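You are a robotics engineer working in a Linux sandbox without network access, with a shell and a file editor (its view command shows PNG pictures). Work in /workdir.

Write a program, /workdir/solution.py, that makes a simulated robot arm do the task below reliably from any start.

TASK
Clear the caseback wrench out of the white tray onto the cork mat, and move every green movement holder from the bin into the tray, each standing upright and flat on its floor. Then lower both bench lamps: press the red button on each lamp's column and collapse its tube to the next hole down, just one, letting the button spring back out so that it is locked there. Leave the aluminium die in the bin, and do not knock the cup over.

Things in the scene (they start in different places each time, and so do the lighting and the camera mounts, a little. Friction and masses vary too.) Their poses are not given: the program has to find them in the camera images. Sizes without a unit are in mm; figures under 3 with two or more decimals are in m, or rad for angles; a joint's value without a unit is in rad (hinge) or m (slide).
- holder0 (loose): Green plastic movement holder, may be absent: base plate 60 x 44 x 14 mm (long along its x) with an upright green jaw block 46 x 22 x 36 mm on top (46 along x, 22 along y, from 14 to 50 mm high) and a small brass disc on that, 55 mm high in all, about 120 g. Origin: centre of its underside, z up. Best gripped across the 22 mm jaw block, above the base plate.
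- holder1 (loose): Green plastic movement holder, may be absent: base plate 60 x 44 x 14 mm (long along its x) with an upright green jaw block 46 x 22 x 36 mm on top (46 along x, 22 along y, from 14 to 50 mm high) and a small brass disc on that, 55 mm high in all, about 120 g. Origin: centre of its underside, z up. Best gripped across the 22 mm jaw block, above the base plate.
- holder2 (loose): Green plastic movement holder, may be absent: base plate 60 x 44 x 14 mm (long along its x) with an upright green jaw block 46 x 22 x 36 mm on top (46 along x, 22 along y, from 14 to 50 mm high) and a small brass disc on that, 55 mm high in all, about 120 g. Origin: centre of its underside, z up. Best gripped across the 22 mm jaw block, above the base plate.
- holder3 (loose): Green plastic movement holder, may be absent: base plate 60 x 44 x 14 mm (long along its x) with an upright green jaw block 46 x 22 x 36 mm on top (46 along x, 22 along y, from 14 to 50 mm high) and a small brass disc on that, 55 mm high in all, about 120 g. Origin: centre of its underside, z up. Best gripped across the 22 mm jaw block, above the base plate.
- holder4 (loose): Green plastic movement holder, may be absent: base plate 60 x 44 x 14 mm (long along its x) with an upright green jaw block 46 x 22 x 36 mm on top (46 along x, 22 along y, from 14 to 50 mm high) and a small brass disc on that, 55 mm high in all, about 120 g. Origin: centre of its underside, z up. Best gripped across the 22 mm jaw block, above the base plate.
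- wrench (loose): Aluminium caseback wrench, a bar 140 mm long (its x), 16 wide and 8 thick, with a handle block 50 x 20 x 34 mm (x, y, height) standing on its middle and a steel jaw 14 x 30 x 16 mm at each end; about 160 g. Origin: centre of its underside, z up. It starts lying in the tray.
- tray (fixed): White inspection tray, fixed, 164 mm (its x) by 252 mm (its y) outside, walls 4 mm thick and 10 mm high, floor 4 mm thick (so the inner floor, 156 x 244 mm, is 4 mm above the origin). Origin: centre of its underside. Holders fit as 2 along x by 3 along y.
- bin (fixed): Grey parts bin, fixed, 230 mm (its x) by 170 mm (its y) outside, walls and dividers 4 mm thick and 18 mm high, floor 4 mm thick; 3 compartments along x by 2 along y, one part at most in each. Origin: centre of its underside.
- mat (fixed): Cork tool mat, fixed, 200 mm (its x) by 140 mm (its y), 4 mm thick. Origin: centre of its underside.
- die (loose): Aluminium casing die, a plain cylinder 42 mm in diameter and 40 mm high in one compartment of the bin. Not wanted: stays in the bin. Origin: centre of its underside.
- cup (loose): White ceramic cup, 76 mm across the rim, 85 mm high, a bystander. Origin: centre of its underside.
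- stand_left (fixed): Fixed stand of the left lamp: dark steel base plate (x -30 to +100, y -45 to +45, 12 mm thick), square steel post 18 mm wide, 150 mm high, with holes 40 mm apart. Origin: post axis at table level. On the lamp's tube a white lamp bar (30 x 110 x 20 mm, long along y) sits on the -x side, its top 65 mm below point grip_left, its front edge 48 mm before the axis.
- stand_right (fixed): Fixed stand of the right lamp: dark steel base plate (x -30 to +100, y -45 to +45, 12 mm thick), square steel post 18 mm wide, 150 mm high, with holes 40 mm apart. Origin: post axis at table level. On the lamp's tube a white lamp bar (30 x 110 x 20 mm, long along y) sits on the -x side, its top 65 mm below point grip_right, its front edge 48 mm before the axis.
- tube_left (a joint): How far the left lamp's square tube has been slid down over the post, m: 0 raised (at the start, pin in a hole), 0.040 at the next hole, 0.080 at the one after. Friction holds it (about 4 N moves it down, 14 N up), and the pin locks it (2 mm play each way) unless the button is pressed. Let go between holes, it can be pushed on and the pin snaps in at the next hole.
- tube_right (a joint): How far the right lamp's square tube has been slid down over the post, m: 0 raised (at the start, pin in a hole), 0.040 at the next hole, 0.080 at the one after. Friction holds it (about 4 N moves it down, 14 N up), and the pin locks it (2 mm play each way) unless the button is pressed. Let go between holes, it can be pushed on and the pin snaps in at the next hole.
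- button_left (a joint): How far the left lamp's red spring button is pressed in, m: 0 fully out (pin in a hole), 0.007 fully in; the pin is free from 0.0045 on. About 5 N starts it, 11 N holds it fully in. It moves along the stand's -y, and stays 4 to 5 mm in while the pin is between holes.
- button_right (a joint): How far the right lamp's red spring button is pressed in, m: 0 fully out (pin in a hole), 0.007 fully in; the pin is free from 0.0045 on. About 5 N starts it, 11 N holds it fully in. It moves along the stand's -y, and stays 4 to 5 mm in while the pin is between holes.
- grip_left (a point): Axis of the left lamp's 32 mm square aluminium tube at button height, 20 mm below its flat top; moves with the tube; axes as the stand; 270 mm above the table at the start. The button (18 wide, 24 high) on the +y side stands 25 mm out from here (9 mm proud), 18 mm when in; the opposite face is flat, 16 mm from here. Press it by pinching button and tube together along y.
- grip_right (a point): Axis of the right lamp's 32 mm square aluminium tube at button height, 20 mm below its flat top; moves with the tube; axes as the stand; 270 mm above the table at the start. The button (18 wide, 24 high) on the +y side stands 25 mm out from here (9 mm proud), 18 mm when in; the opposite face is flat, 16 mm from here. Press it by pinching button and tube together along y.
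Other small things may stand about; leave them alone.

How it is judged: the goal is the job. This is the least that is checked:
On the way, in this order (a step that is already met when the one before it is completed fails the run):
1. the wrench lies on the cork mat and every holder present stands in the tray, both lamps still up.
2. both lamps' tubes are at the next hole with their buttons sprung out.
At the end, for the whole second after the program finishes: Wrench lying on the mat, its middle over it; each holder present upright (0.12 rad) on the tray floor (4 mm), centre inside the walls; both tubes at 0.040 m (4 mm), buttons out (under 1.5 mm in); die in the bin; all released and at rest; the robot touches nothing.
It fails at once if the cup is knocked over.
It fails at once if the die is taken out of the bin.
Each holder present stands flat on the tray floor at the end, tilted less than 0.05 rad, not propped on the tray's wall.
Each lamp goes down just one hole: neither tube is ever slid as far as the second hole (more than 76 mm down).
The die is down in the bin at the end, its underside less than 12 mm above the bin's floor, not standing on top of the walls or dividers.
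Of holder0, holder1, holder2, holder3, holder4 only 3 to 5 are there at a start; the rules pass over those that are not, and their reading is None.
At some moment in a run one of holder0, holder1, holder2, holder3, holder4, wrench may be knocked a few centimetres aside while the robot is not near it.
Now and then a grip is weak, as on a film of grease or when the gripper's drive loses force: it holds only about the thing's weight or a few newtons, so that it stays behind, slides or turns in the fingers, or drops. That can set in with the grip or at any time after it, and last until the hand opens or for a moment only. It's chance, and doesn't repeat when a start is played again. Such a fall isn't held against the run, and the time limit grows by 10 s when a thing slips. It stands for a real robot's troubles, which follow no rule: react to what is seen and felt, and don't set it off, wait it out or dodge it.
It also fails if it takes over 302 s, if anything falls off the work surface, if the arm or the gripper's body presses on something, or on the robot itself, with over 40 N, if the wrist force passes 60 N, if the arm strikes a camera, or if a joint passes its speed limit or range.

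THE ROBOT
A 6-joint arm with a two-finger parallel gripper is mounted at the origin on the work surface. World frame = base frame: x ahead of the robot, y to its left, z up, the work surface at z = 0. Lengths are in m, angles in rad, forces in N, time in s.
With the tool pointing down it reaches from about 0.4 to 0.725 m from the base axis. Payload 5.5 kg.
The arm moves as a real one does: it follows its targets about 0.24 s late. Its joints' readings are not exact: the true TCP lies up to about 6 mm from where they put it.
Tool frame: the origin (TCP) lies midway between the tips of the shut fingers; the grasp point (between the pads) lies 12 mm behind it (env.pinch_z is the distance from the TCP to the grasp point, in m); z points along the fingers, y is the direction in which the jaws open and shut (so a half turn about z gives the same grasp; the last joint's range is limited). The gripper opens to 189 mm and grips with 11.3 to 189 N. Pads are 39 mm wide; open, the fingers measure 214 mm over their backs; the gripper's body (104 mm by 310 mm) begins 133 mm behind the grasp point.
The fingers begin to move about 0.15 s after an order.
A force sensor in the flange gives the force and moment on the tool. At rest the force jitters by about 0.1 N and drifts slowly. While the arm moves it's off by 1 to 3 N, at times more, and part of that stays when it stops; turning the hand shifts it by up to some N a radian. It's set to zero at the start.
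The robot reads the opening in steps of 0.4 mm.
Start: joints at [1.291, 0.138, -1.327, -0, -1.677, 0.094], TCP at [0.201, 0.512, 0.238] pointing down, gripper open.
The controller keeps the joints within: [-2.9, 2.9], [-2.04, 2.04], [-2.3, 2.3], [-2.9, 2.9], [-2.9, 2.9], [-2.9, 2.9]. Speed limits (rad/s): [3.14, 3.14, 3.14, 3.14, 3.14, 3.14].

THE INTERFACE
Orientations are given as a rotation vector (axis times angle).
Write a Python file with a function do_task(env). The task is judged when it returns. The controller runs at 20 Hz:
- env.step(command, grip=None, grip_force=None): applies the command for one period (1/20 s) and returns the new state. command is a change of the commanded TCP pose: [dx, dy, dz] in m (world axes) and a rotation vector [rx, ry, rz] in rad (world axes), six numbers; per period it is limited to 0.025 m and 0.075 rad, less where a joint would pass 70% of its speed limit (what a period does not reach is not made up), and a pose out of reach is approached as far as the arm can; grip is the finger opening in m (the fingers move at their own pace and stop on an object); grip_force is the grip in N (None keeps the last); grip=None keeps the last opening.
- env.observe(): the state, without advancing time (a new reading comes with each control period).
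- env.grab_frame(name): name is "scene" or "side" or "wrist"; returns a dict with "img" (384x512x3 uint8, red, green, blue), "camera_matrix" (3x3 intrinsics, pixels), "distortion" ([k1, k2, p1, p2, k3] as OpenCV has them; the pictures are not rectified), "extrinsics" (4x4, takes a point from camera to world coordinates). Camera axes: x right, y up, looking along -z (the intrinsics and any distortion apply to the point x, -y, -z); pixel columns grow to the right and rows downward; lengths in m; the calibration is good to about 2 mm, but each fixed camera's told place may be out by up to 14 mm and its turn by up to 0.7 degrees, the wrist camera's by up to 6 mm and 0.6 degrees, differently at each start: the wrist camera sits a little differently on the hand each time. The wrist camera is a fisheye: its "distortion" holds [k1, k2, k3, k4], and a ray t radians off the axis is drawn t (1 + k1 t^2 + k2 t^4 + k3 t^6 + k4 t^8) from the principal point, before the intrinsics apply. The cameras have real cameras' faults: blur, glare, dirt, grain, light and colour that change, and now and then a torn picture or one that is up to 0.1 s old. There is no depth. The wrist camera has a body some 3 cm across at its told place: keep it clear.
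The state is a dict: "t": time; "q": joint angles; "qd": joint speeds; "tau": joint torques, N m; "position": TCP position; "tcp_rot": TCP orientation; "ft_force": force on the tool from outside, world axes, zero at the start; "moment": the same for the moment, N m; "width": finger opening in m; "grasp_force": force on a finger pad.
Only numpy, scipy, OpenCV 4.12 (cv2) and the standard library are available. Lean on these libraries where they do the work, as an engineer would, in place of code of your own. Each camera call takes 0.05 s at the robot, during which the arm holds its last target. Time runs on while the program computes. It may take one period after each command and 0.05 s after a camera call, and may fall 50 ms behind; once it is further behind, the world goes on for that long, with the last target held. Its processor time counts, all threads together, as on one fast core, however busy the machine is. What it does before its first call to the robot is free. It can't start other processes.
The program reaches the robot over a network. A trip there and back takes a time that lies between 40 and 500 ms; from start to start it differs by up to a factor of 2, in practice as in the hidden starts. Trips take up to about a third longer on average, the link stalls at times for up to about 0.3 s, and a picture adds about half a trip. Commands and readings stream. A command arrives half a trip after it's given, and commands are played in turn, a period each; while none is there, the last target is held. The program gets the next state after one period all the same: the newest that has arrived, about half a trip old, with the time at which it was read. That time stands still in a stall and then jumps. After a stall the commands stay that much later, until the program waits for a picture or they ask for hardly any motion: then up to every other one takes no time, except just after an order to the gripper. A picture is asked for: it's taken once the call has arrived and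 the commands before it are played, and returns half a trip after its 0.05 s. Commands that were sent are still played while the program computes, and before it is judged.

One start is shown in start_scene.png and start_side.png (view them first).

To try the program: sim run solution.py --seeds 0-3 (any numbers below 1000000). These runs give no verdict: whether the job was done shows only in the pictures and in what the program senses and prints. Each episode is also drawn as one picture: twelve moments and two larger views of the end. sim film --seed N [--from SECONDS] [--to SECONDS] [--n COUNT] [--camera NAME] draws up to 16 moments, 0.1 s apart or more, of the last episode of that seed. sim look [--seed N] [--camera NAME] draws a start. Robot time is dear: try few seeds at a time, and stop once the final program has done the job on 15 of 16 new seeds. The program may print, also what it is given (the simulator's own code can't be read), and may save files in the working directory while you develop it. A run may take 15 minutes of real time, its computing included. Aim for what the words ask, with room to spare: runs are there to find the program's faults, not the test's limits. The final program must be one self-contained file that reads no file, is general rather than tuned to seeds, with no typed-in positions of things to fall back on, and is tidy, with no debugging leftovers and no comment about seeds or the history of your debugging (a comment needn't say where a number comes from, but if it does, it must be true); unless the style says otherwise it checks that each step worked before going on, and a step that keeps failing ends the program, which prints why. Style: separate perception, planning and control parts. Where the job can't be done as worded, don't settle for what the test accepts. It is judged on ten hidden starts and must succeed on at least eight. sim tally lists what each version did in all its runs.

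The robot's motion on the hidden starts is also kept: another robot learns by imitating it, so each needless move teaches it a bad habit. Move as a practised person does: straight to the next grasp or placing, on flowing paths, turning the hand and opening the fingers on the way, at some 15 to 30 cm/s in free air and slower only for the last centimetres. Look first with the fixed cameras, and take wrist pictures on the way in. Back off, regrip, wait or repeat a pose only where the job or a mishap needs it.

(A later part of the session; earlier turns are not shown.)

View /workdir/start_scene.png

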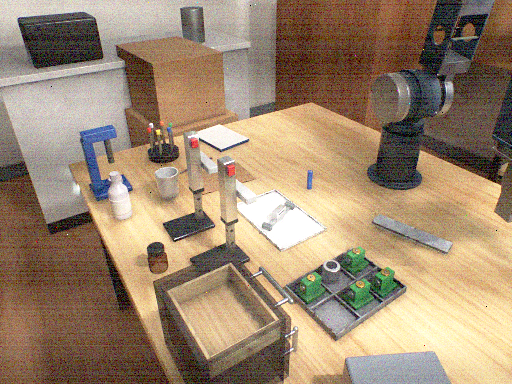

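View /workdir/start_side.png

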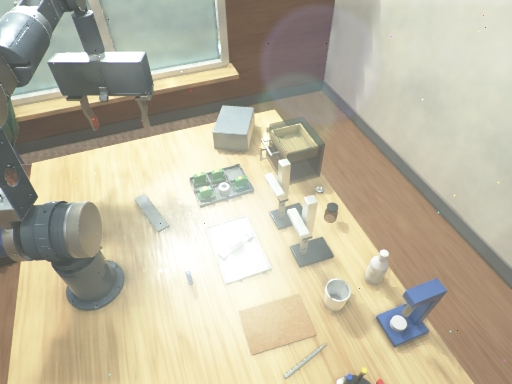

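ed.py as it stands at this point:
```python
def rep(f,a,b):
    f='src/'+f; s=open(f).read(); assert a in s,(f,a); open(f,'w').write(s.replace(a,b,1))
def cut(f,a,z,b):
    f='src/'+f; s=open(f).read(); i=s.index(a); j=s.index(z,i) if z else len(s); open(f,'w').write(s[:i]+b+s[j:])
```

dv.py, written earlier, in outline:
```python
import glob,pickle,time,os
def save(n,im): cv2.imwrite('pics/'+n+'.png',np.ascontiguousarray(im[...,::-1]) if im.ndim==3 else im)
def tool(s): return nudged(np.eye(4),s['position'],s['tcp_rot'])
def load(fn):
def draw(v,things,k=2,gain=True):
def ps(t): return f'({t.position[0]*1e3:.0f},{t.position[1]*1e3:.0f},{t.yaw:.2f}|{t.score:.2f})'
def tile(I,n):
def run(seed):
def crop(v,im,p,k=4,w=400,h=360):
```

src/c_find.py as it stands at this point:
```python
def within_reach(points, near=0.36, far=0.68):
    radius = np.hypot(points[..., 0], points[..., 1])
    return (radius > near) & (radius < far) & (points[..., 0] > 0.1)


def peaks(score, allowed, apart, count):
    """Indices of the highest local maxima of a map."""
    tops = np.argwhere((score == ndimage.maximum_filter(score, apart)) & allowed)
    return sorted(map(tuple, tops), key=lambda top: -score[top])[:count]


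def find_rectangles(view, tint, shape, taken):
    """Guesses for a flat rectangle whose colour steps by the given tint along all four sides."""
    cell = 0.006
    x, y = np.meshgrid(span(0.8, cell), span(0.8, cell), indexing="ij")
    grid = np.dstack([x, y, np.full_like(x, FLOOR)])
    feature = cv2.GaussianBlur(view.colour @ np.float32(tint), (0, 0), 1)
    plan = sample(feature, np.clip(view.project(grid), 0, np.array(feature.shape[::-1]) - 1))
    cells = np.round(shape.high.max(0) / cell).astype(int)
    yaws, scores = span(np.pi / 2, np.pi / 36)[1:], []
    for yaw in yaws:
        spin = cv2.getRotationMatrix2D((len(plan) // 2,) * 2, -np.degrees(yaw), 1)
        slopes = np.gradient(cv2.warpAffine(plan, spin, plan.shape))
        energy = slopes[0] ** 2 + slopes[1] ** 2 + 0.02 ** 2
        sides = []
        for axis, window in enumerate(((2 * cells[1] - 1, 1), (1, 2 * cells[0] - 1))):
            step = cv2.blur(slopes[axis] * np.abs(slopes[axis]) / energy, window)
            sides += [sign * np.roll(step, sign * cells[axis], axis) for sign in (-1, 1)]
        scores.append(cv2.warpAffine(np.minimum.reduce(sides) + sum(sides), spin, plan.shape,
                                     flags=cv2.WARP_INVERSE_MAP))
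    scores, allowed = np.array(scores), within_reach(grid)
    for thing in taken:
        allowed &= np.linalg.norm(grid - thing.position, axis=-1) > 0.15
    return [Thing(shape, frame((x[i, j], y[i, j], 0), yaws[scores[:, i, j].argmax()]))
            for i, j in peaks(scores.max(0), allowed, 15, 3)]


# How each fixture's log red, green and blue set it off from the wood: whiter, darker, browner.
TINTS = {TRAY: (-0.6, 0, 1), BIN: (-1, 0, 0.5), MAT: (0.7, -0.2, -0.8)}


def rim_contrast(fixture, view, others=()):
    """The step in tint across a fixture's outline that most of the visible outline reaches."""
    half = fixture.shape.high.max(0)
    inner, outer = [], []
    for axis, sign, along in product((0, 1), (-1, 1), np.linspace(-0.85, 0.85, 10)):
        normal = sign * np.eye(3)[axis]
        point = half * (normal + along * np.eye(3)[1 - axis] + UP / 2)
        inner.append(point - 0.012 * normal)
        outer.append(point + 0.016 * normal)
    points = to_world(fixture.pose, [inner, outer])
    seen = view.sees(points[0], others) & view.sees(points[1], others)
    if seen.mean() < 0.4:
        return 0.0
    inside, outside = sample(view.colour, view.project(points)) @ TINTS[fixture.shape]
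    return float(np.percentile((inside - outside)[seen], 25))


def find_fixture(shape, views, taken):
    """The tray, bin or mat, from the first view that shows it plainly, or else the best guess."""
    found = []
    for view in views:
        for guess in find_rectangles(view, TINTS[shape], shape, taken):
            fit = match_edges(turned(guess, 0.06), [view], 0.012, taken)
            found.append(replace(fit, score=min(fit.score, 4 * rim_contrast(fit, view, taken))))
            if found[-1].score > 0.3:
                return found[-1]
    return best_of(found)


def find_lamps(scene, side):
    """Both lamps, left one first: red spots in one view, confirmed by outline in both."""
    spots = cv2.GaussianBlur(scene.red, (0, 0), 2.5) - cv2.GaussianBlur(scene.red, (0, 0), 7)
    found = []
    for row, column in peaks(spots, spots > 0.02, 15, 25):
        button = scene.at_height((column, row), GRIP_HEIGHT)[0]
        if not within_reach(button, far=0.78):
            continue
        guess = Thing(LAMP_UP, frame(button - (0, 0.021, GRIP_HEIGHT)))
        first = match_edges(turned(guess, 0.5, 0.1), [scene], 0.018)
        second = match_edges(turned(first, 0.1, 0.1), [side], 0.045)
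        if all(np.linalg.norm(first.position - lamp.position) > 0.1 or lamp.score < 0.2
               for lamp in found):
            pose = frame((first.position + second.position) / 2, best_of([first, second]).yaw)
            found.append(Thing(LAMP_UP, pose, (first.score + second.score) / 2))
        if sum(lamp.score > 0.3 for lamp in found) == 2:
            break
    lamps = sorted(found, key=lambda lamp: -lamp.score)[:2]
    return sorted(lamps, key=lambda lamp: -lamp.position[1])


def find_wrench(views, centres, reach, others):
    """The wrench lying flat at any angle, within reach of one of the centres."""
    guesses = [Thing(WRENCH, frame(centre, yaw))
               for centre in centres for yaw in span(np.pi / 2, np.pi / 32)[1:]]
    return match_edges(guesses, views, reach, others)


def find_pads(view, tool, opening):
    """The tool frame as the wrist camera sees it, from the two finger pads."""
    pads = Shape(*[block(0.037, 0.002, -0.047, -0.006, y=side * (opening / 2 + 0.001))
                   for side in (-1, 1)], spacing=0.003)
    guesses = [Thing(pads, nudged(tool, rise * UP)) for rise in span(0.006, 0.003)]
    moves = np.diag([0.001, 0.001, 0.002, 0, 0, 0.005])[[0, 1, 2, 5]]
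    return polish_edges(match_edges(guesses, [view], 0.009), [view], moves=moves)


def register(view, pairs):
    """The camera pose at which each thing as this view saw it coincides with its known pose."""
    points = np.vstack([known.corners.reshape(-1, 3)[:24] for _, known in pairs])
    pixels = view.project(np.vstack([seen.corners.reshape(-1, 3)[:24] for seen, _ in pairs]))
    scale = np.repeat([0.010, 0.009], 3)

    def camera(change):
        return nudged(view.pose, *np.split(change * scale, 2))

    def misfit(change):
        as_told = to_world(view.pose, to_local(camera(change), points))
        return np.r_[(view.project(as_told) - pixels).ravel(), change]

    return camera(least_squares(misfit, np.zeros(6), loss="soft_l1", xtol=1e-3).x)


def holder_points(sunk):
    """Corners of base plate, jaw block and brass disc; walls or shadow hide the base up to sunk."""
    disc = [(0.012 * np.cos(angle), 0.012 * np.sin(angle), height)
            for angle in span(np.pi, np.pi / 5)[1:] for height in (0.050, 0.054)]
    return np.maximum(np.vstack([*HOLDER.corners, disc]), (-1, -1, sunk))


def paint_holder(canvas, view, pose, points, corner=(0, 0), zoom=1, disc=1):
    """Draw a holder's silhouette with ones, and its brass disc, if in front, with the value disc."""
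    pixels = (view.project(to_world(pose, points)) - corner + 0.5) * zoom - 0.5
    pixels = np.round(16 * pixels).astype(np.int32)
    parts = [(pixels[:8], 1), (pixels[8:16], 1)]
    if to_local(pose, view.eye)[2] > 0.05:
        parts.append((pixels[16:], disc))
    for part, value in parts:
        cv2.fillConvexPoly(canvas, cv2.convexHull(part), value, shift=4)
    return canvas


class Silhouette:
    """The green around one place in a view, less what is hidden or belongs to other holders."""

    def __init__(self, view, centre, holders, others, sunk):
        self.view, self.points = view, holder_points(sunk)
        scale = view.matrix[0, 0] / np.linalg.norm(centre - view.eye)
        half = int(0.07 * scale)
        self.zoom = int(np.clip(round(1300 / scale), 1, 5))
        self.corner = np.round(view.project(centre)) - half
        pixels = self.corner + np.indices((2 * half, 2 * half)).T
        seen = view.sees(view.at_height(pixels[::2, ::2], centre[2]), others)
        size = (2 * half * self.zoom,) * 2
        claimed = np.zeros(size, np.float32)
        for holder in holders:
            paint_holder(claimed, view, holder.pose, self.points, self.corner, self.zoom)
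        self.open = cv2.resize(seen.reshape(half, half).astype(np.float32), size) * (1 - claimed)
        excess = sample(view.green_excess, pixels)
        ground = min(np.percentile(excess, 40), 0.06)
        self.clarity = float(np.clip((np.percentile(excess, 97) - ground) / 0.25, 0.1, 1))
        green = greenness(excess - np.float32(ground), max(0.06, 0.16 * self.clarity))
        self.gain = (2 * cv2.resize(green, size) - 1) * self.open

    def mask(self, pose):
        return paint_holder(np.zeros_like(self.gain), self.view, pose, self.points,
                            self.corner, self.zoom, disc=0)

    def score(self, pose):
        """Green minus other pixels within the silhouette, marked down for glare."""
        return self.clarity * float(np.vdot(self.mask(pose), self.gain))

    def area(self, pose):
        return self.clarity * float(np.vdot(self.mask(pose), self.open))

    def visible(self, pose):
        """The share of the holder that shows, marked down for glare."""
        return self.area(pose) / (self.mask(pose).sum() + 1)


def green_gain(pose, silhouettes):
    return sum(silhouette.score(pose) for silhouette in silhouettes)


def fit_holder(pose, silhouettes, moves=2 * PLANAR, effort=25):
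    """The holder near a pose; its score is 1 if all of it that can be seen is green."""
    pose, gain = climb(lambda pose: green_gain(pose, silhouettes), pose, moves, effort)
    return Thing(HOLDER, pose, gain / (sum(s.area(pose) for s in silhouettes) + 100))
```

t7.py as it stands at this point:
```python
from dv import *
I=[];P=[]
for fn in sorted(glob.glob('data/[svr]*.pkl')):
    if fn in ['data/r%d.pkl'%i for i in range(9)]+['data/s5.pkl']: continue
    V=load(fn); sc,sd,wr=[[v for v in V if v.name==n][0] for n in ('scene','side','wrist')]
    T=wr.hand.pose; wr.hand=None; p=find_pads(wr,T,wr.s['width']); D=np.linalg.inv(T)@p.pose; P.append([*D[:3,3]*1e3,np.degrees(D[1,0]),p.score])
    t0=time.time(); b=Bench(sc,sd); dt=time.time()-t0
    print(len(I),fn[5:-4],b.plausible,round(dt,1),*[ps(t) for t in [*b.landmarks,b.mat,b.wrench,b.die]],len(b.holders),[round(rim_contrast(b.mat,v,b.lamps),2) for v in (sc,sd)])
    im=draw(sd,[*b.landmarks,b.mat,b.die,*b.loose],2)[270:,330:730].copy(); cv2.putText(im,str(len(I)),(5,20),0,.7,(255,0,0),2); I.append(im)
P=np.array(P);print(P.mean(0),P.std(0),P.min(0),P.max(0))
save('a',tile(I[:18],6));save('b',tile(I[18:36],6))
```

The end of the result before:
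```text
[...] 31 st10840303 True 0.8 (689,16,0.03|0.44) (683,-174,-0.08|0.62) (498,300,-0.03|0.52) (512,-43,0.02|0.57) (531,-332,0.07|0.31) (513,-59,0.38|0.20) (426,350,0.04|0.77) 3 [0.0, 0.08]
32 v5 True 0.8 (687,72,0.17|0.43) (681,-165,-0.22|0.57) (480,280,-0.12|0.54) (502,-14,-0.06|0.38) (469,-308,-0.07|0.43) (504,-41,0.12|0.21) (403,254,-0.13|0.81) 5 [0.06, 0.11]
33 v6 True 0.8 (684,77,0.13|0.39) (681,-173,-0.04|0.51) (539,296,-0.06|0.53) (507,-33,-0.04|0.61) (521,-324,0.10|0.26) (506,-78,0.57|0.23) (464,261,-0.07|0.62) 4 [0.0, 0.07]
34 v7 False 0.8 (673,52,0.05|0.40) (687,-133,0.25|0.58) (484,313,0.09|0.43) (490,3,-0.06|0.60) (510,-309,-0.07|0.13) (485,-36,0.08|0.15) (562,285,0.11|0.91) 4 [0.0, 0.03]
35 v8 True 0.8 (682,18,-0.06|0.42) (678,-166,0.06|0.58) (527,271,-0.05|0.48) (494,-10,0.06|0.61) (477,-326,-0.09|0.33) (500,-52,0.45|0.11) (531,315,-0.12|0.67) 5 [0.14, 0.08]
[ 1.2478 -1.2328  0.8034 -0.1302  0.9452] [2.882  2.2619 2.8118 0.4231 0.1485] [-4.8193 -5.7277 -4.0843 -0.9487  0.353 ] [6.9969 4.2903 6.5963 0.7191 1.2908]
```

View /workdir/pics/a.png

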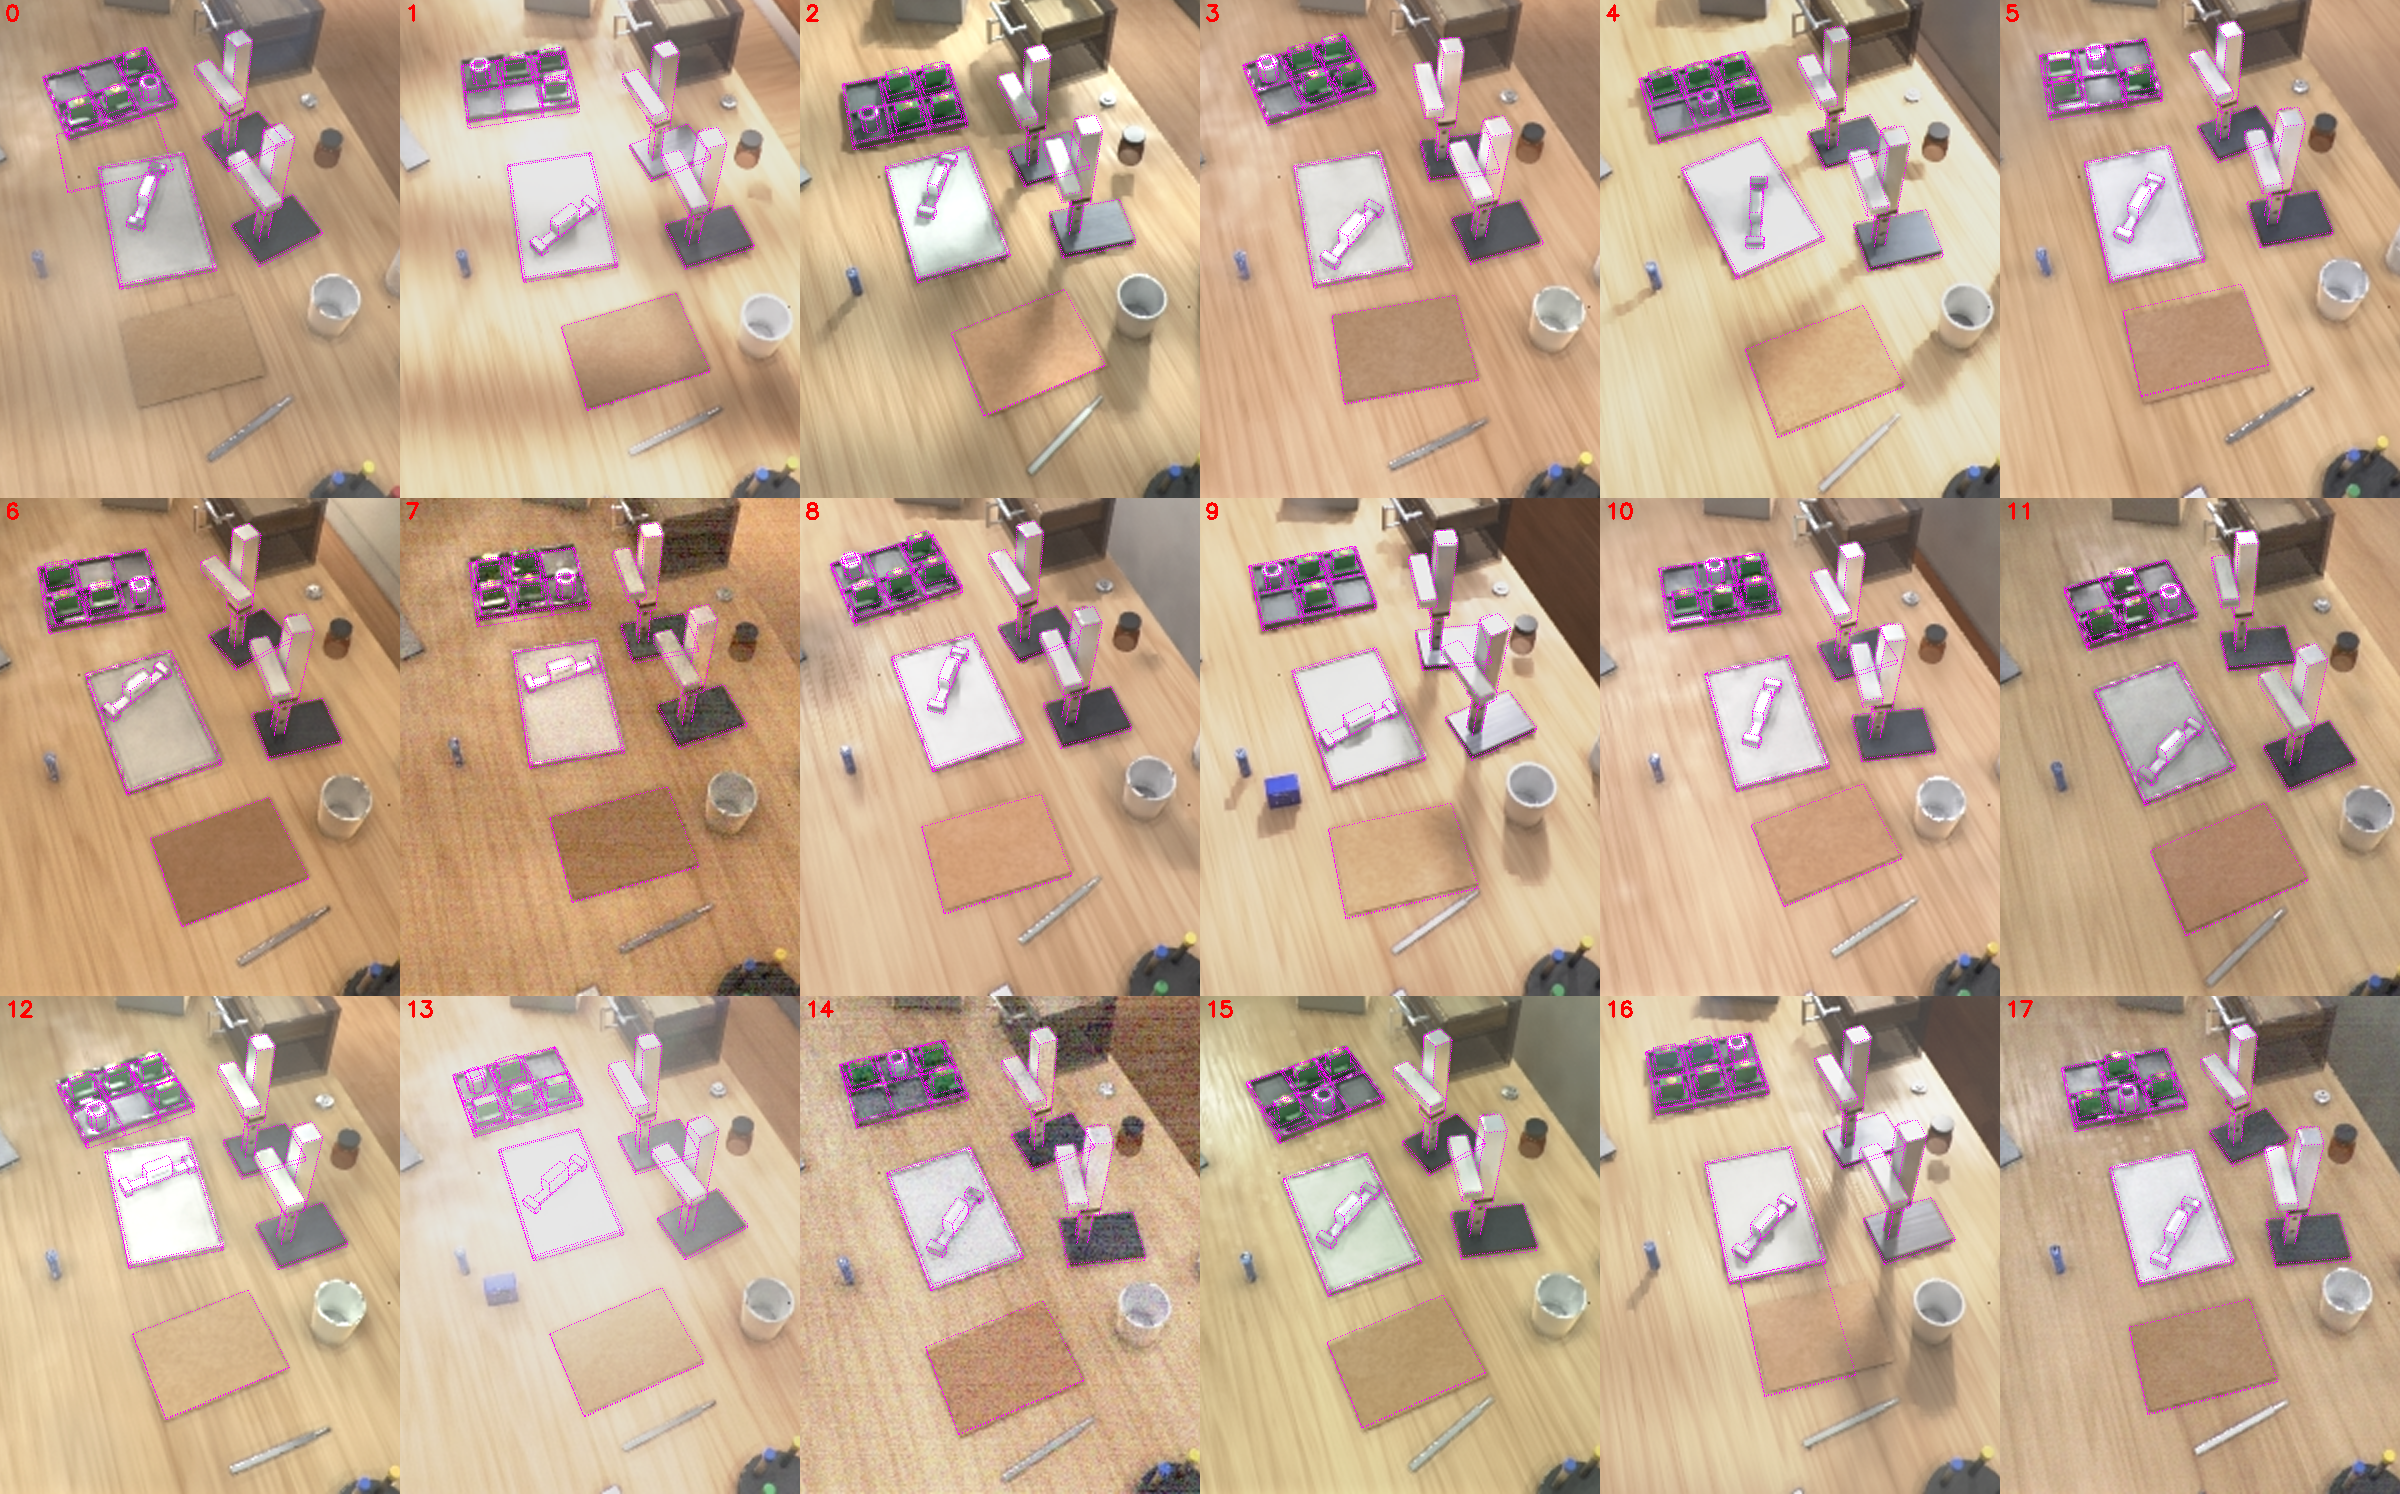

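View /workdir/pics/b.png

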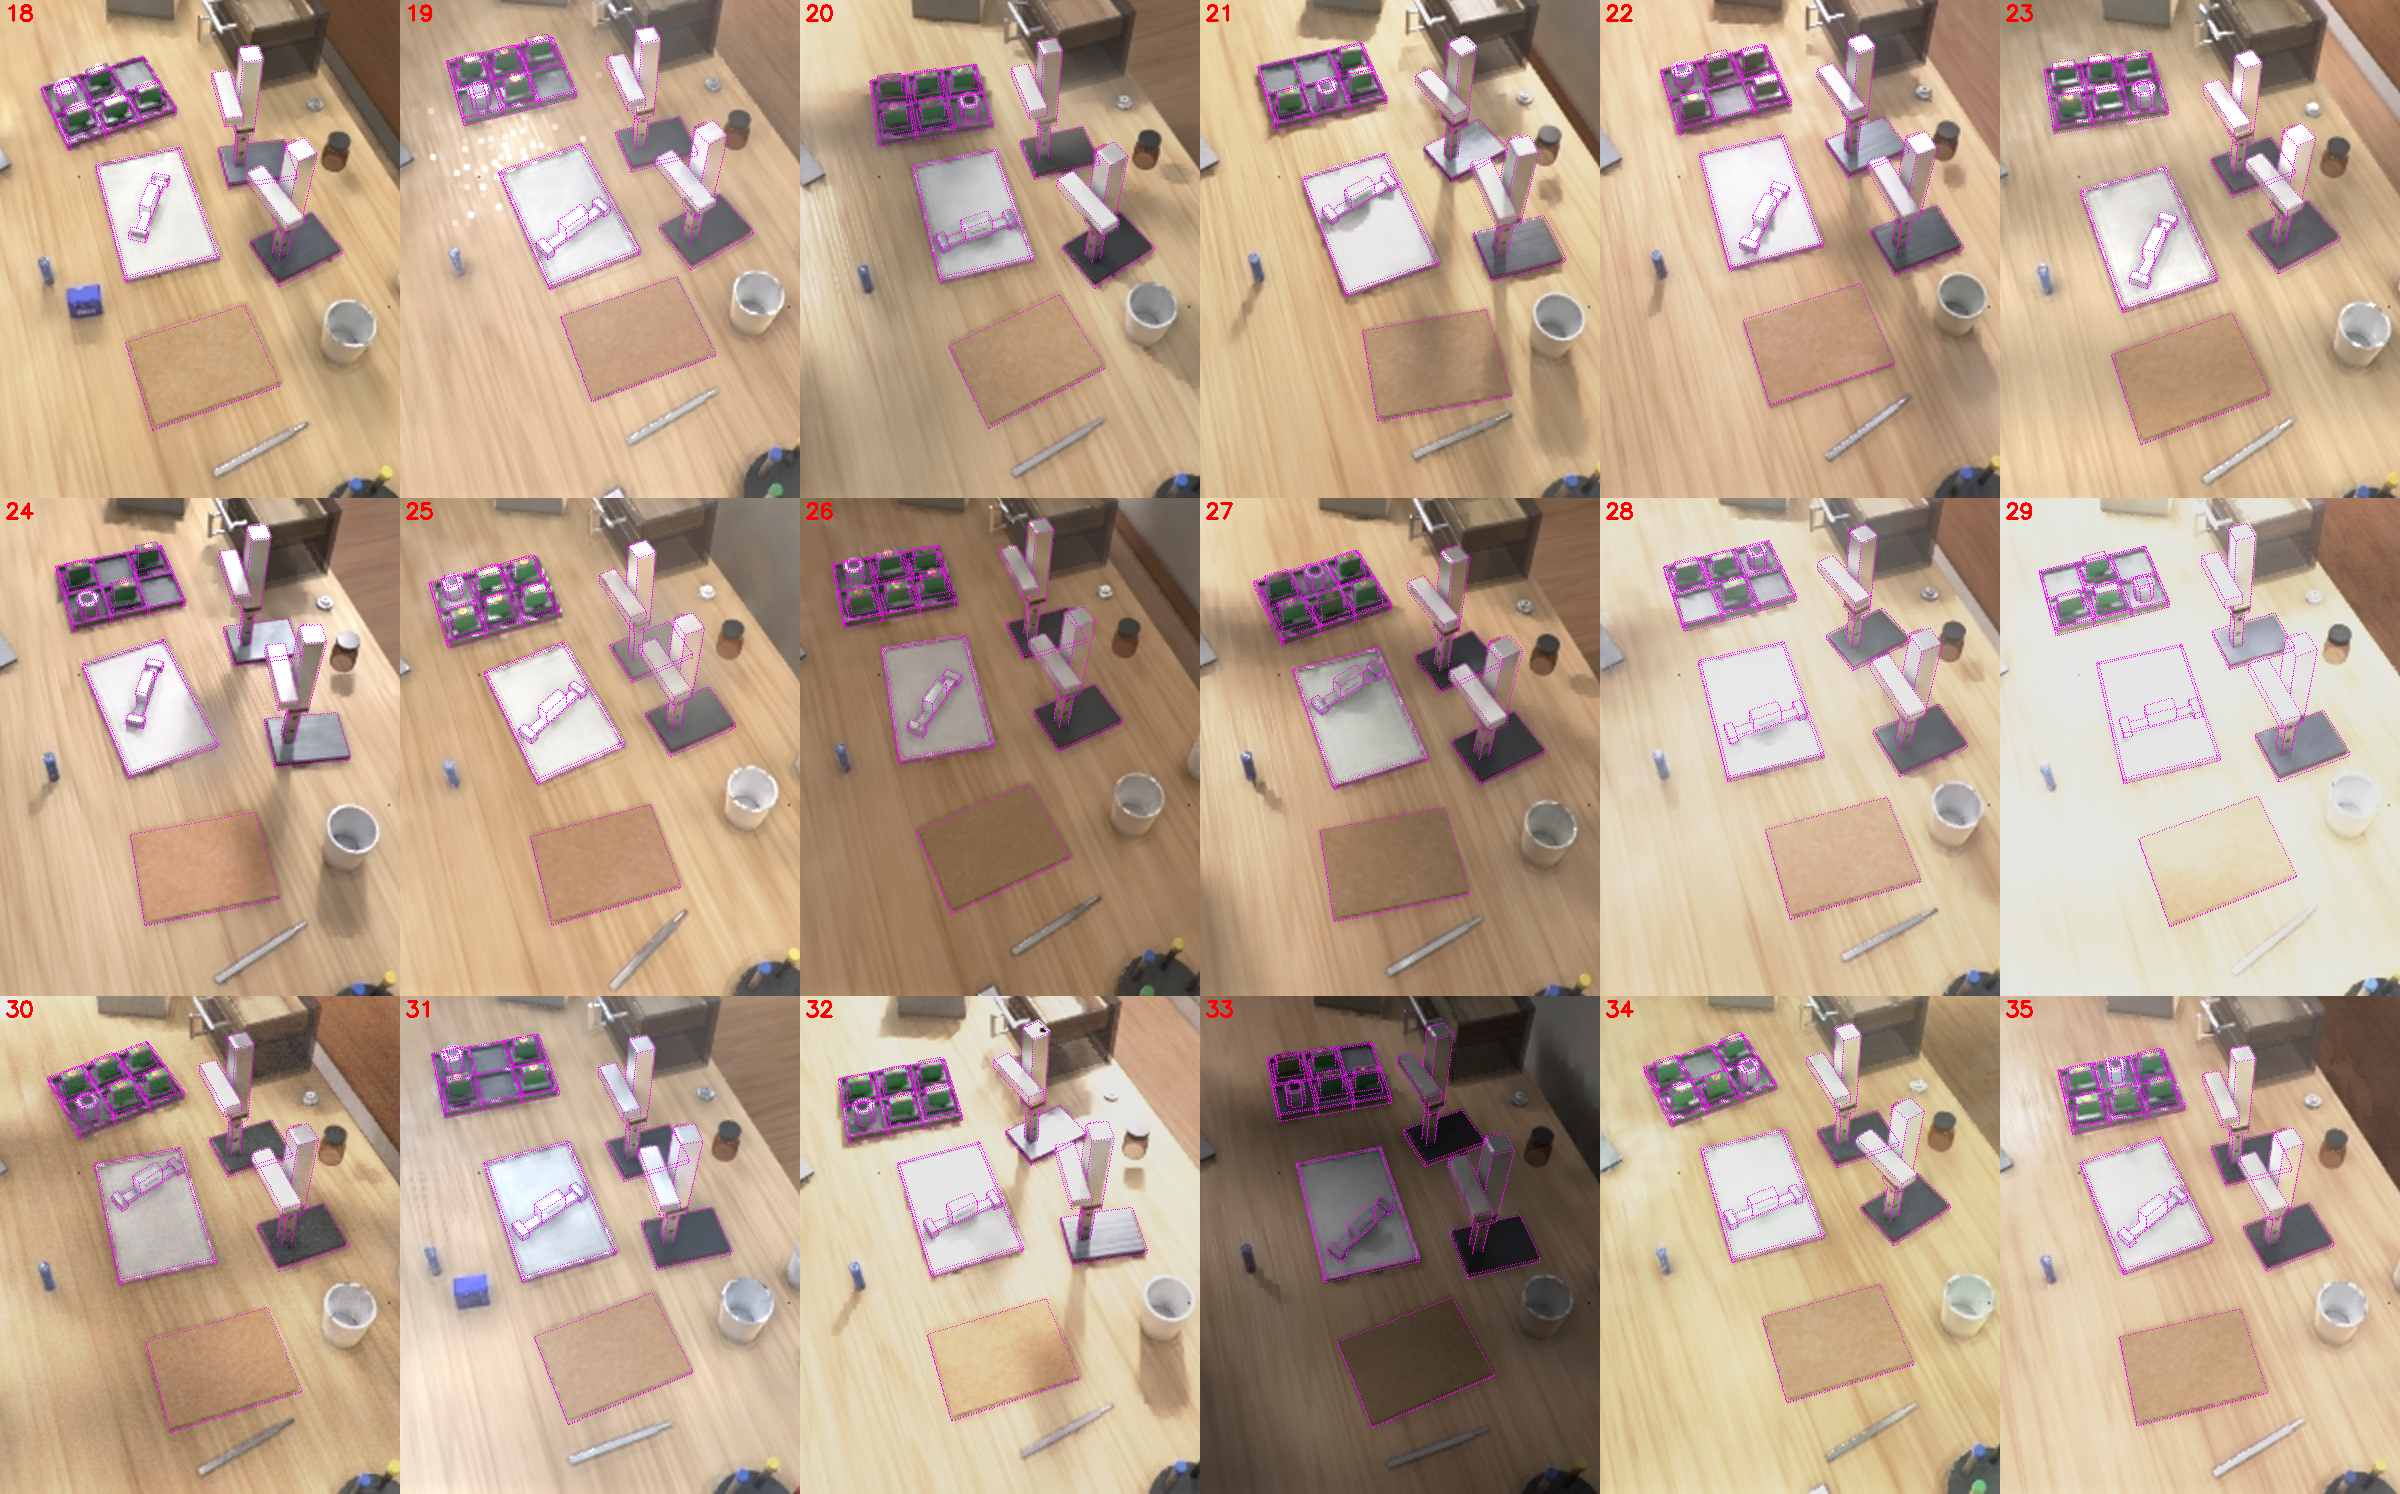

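```bash
cd /workdir; python3 - <<'E'
from ed import *
rep('c_find.py',"    yaws, scores = span(np.pi / 2, np.pi / 36)[1:], []\n","""    yaws, scores = span(np.pi / 2, np.pi / 36)[1:], []
    muted = np.zeros_like(plan)
    for thing in taken:
        outline = (thing.corners.reshape(-1, 3)[:, 1::-1] / cell + len(plan) // 2).astype(np.int32)
        cv2.fillConvexPoly(muted, cv2.convexHull(outline), 1)
    muted = cv2.dilate(muted, np.ones((7, 7)))
""")
rep('c_find.py',"+ 0.02 ** 2\n","+ 0.015 ** 2 + cv2.warpAffine(muted, spin, plan.shape)\n")
E
cat > t8.py <<'E'
from dv import *
D=[]
for fn in sorted(glob.glob('data/[svr]*.pkl')):
    if fn in ['data/r%d.pkl'%i for i in range(9)]+['data/s5.pkl']: continue
    V=load(fn); sc,sd=[[v for v in V if v.name==n][0] for n in ('scene','side')]
    D.append((Bench(sc,sd),sd))
for tint in [(0,-.3,-.7),(.5,-.8,-.4),(1,-1.4,-.3),(.7,-.7,-.7),(1.4,-1.4,-.6)]:
    good=[];bad=[];rank=[]
    TINTS[MAT]=tint
    for b,sd in D:
        g=(0,0);r=9
        for k,gs in enumerate(find_rectangles(sd,tint,MAT,b.landmarks)):
            f=match_edges(turned(gs,.06),[sd],.012,b.landmarks); s=(f.score,rim_contrast(f,sd,b.landmarks))
            if apart(f.position,(.5,-.315))<.06 and abs(f.yaw)<.3: g=s;r=k
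            else: bad.append(s)
        good.append(g);rank.append(r)
    good=np.array(good);bad=np.array(bad); sc=lambda a:np.minimum(a[:,0],6*a[:,1])
    print(tint,''.join(map(str,rank)),np.sort(good[:,1])[:4],np.sort(sc(good))[:4],np.sort(sc(bad))[-4:])
for s in (0,1,2,3,6,7):
    F,L,ev,X=pickle.load(open(f'data/r{s}.pkl','rb'));o=[]
    for i in range(5,len(L)-3):
        st=L[i][2]
        if st['position'][2]>.2 and L[i][1]==0 and L[i-1][2]['grasp_force']<1<=st['grasp_force']: o.append(((L[i+3][2]['position']-L[i-1][2]['position'])*1e3).round(1))
        if L[i][1]==.0435 and L[i+1][1]!=.0435: o.append((round(st['grasp_force'],1),round(st['position'][2]*1e3,1)))
    print(s,*o)
E
python3 t8.py
```

```text
(0, -0.3, -0.7) 009001010000900000000100000000000000 [0.     0.     0.0101 0.0154] [0.     0.     0.0604 0.0922] [0.1188 0.1238 0.1927 0.2034]
(0.5, -0.8, -0.4) 000001010000100000000100000001000000 [-0.0401  0.0077  0.0081  0.0136] [-0.2409  0.046   0.0487  0.0816] [0.0953 0.1188 0.1217 0.2034]
(1, -1.4, -0.3) 000002010000000000000100000000000000 [-0.0439  0.0093  0.0215  0.0227] [-0.2632  0.056   0.1288  0.1365] [0.1041 0.1182 0.1217 0.2034]
(0.7, -0.7, -0.7) 000000010000000000000100000000000000 [0.009  0.0177 0.0196 0.0247] [0.0538 0.1063 0.1177 0.148 ] [0.1041 0.1188 0.1238 0.2034]
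(1.4, -1.4, -0.6) 000000000000000000000100000000000000 [0.0145 0.0282 0.0568 0.0643] [0.0868 0.1693 0.2363 0.2779] [0.1159 0.1182 0.1217 0.2034]
0 [ 0.2  0.5 -0.1] (3.0, np.float64(215.2)) [ 0.1 -0.4 -0.1] (2.5, np.float64(214.7))
1 [ 0.1 -0.3 -0. ] (2.9, np.float64(215.1)) [-0.1 -1.5 -0. ] (3.1, np.float64(214.7))
2 [ 0.3 -2.7 -0. ] (3.6, np.float64(215.2)) [-0.  -0.3 -0.1] (3.2, np.float64(214.9))
3 [ 0.1 -0.  -0.1] (2.3, np.float64(215.0)) [-0.  -1.1 -0. ] (3.2, np.float64(214.9))
6 [ 0.3 -2.1 -0. ] [ 0.  -1.4  0. ]
7 [ 0.  -0.9 -0. ] [ 0.2 -0.2 -0. ]
```

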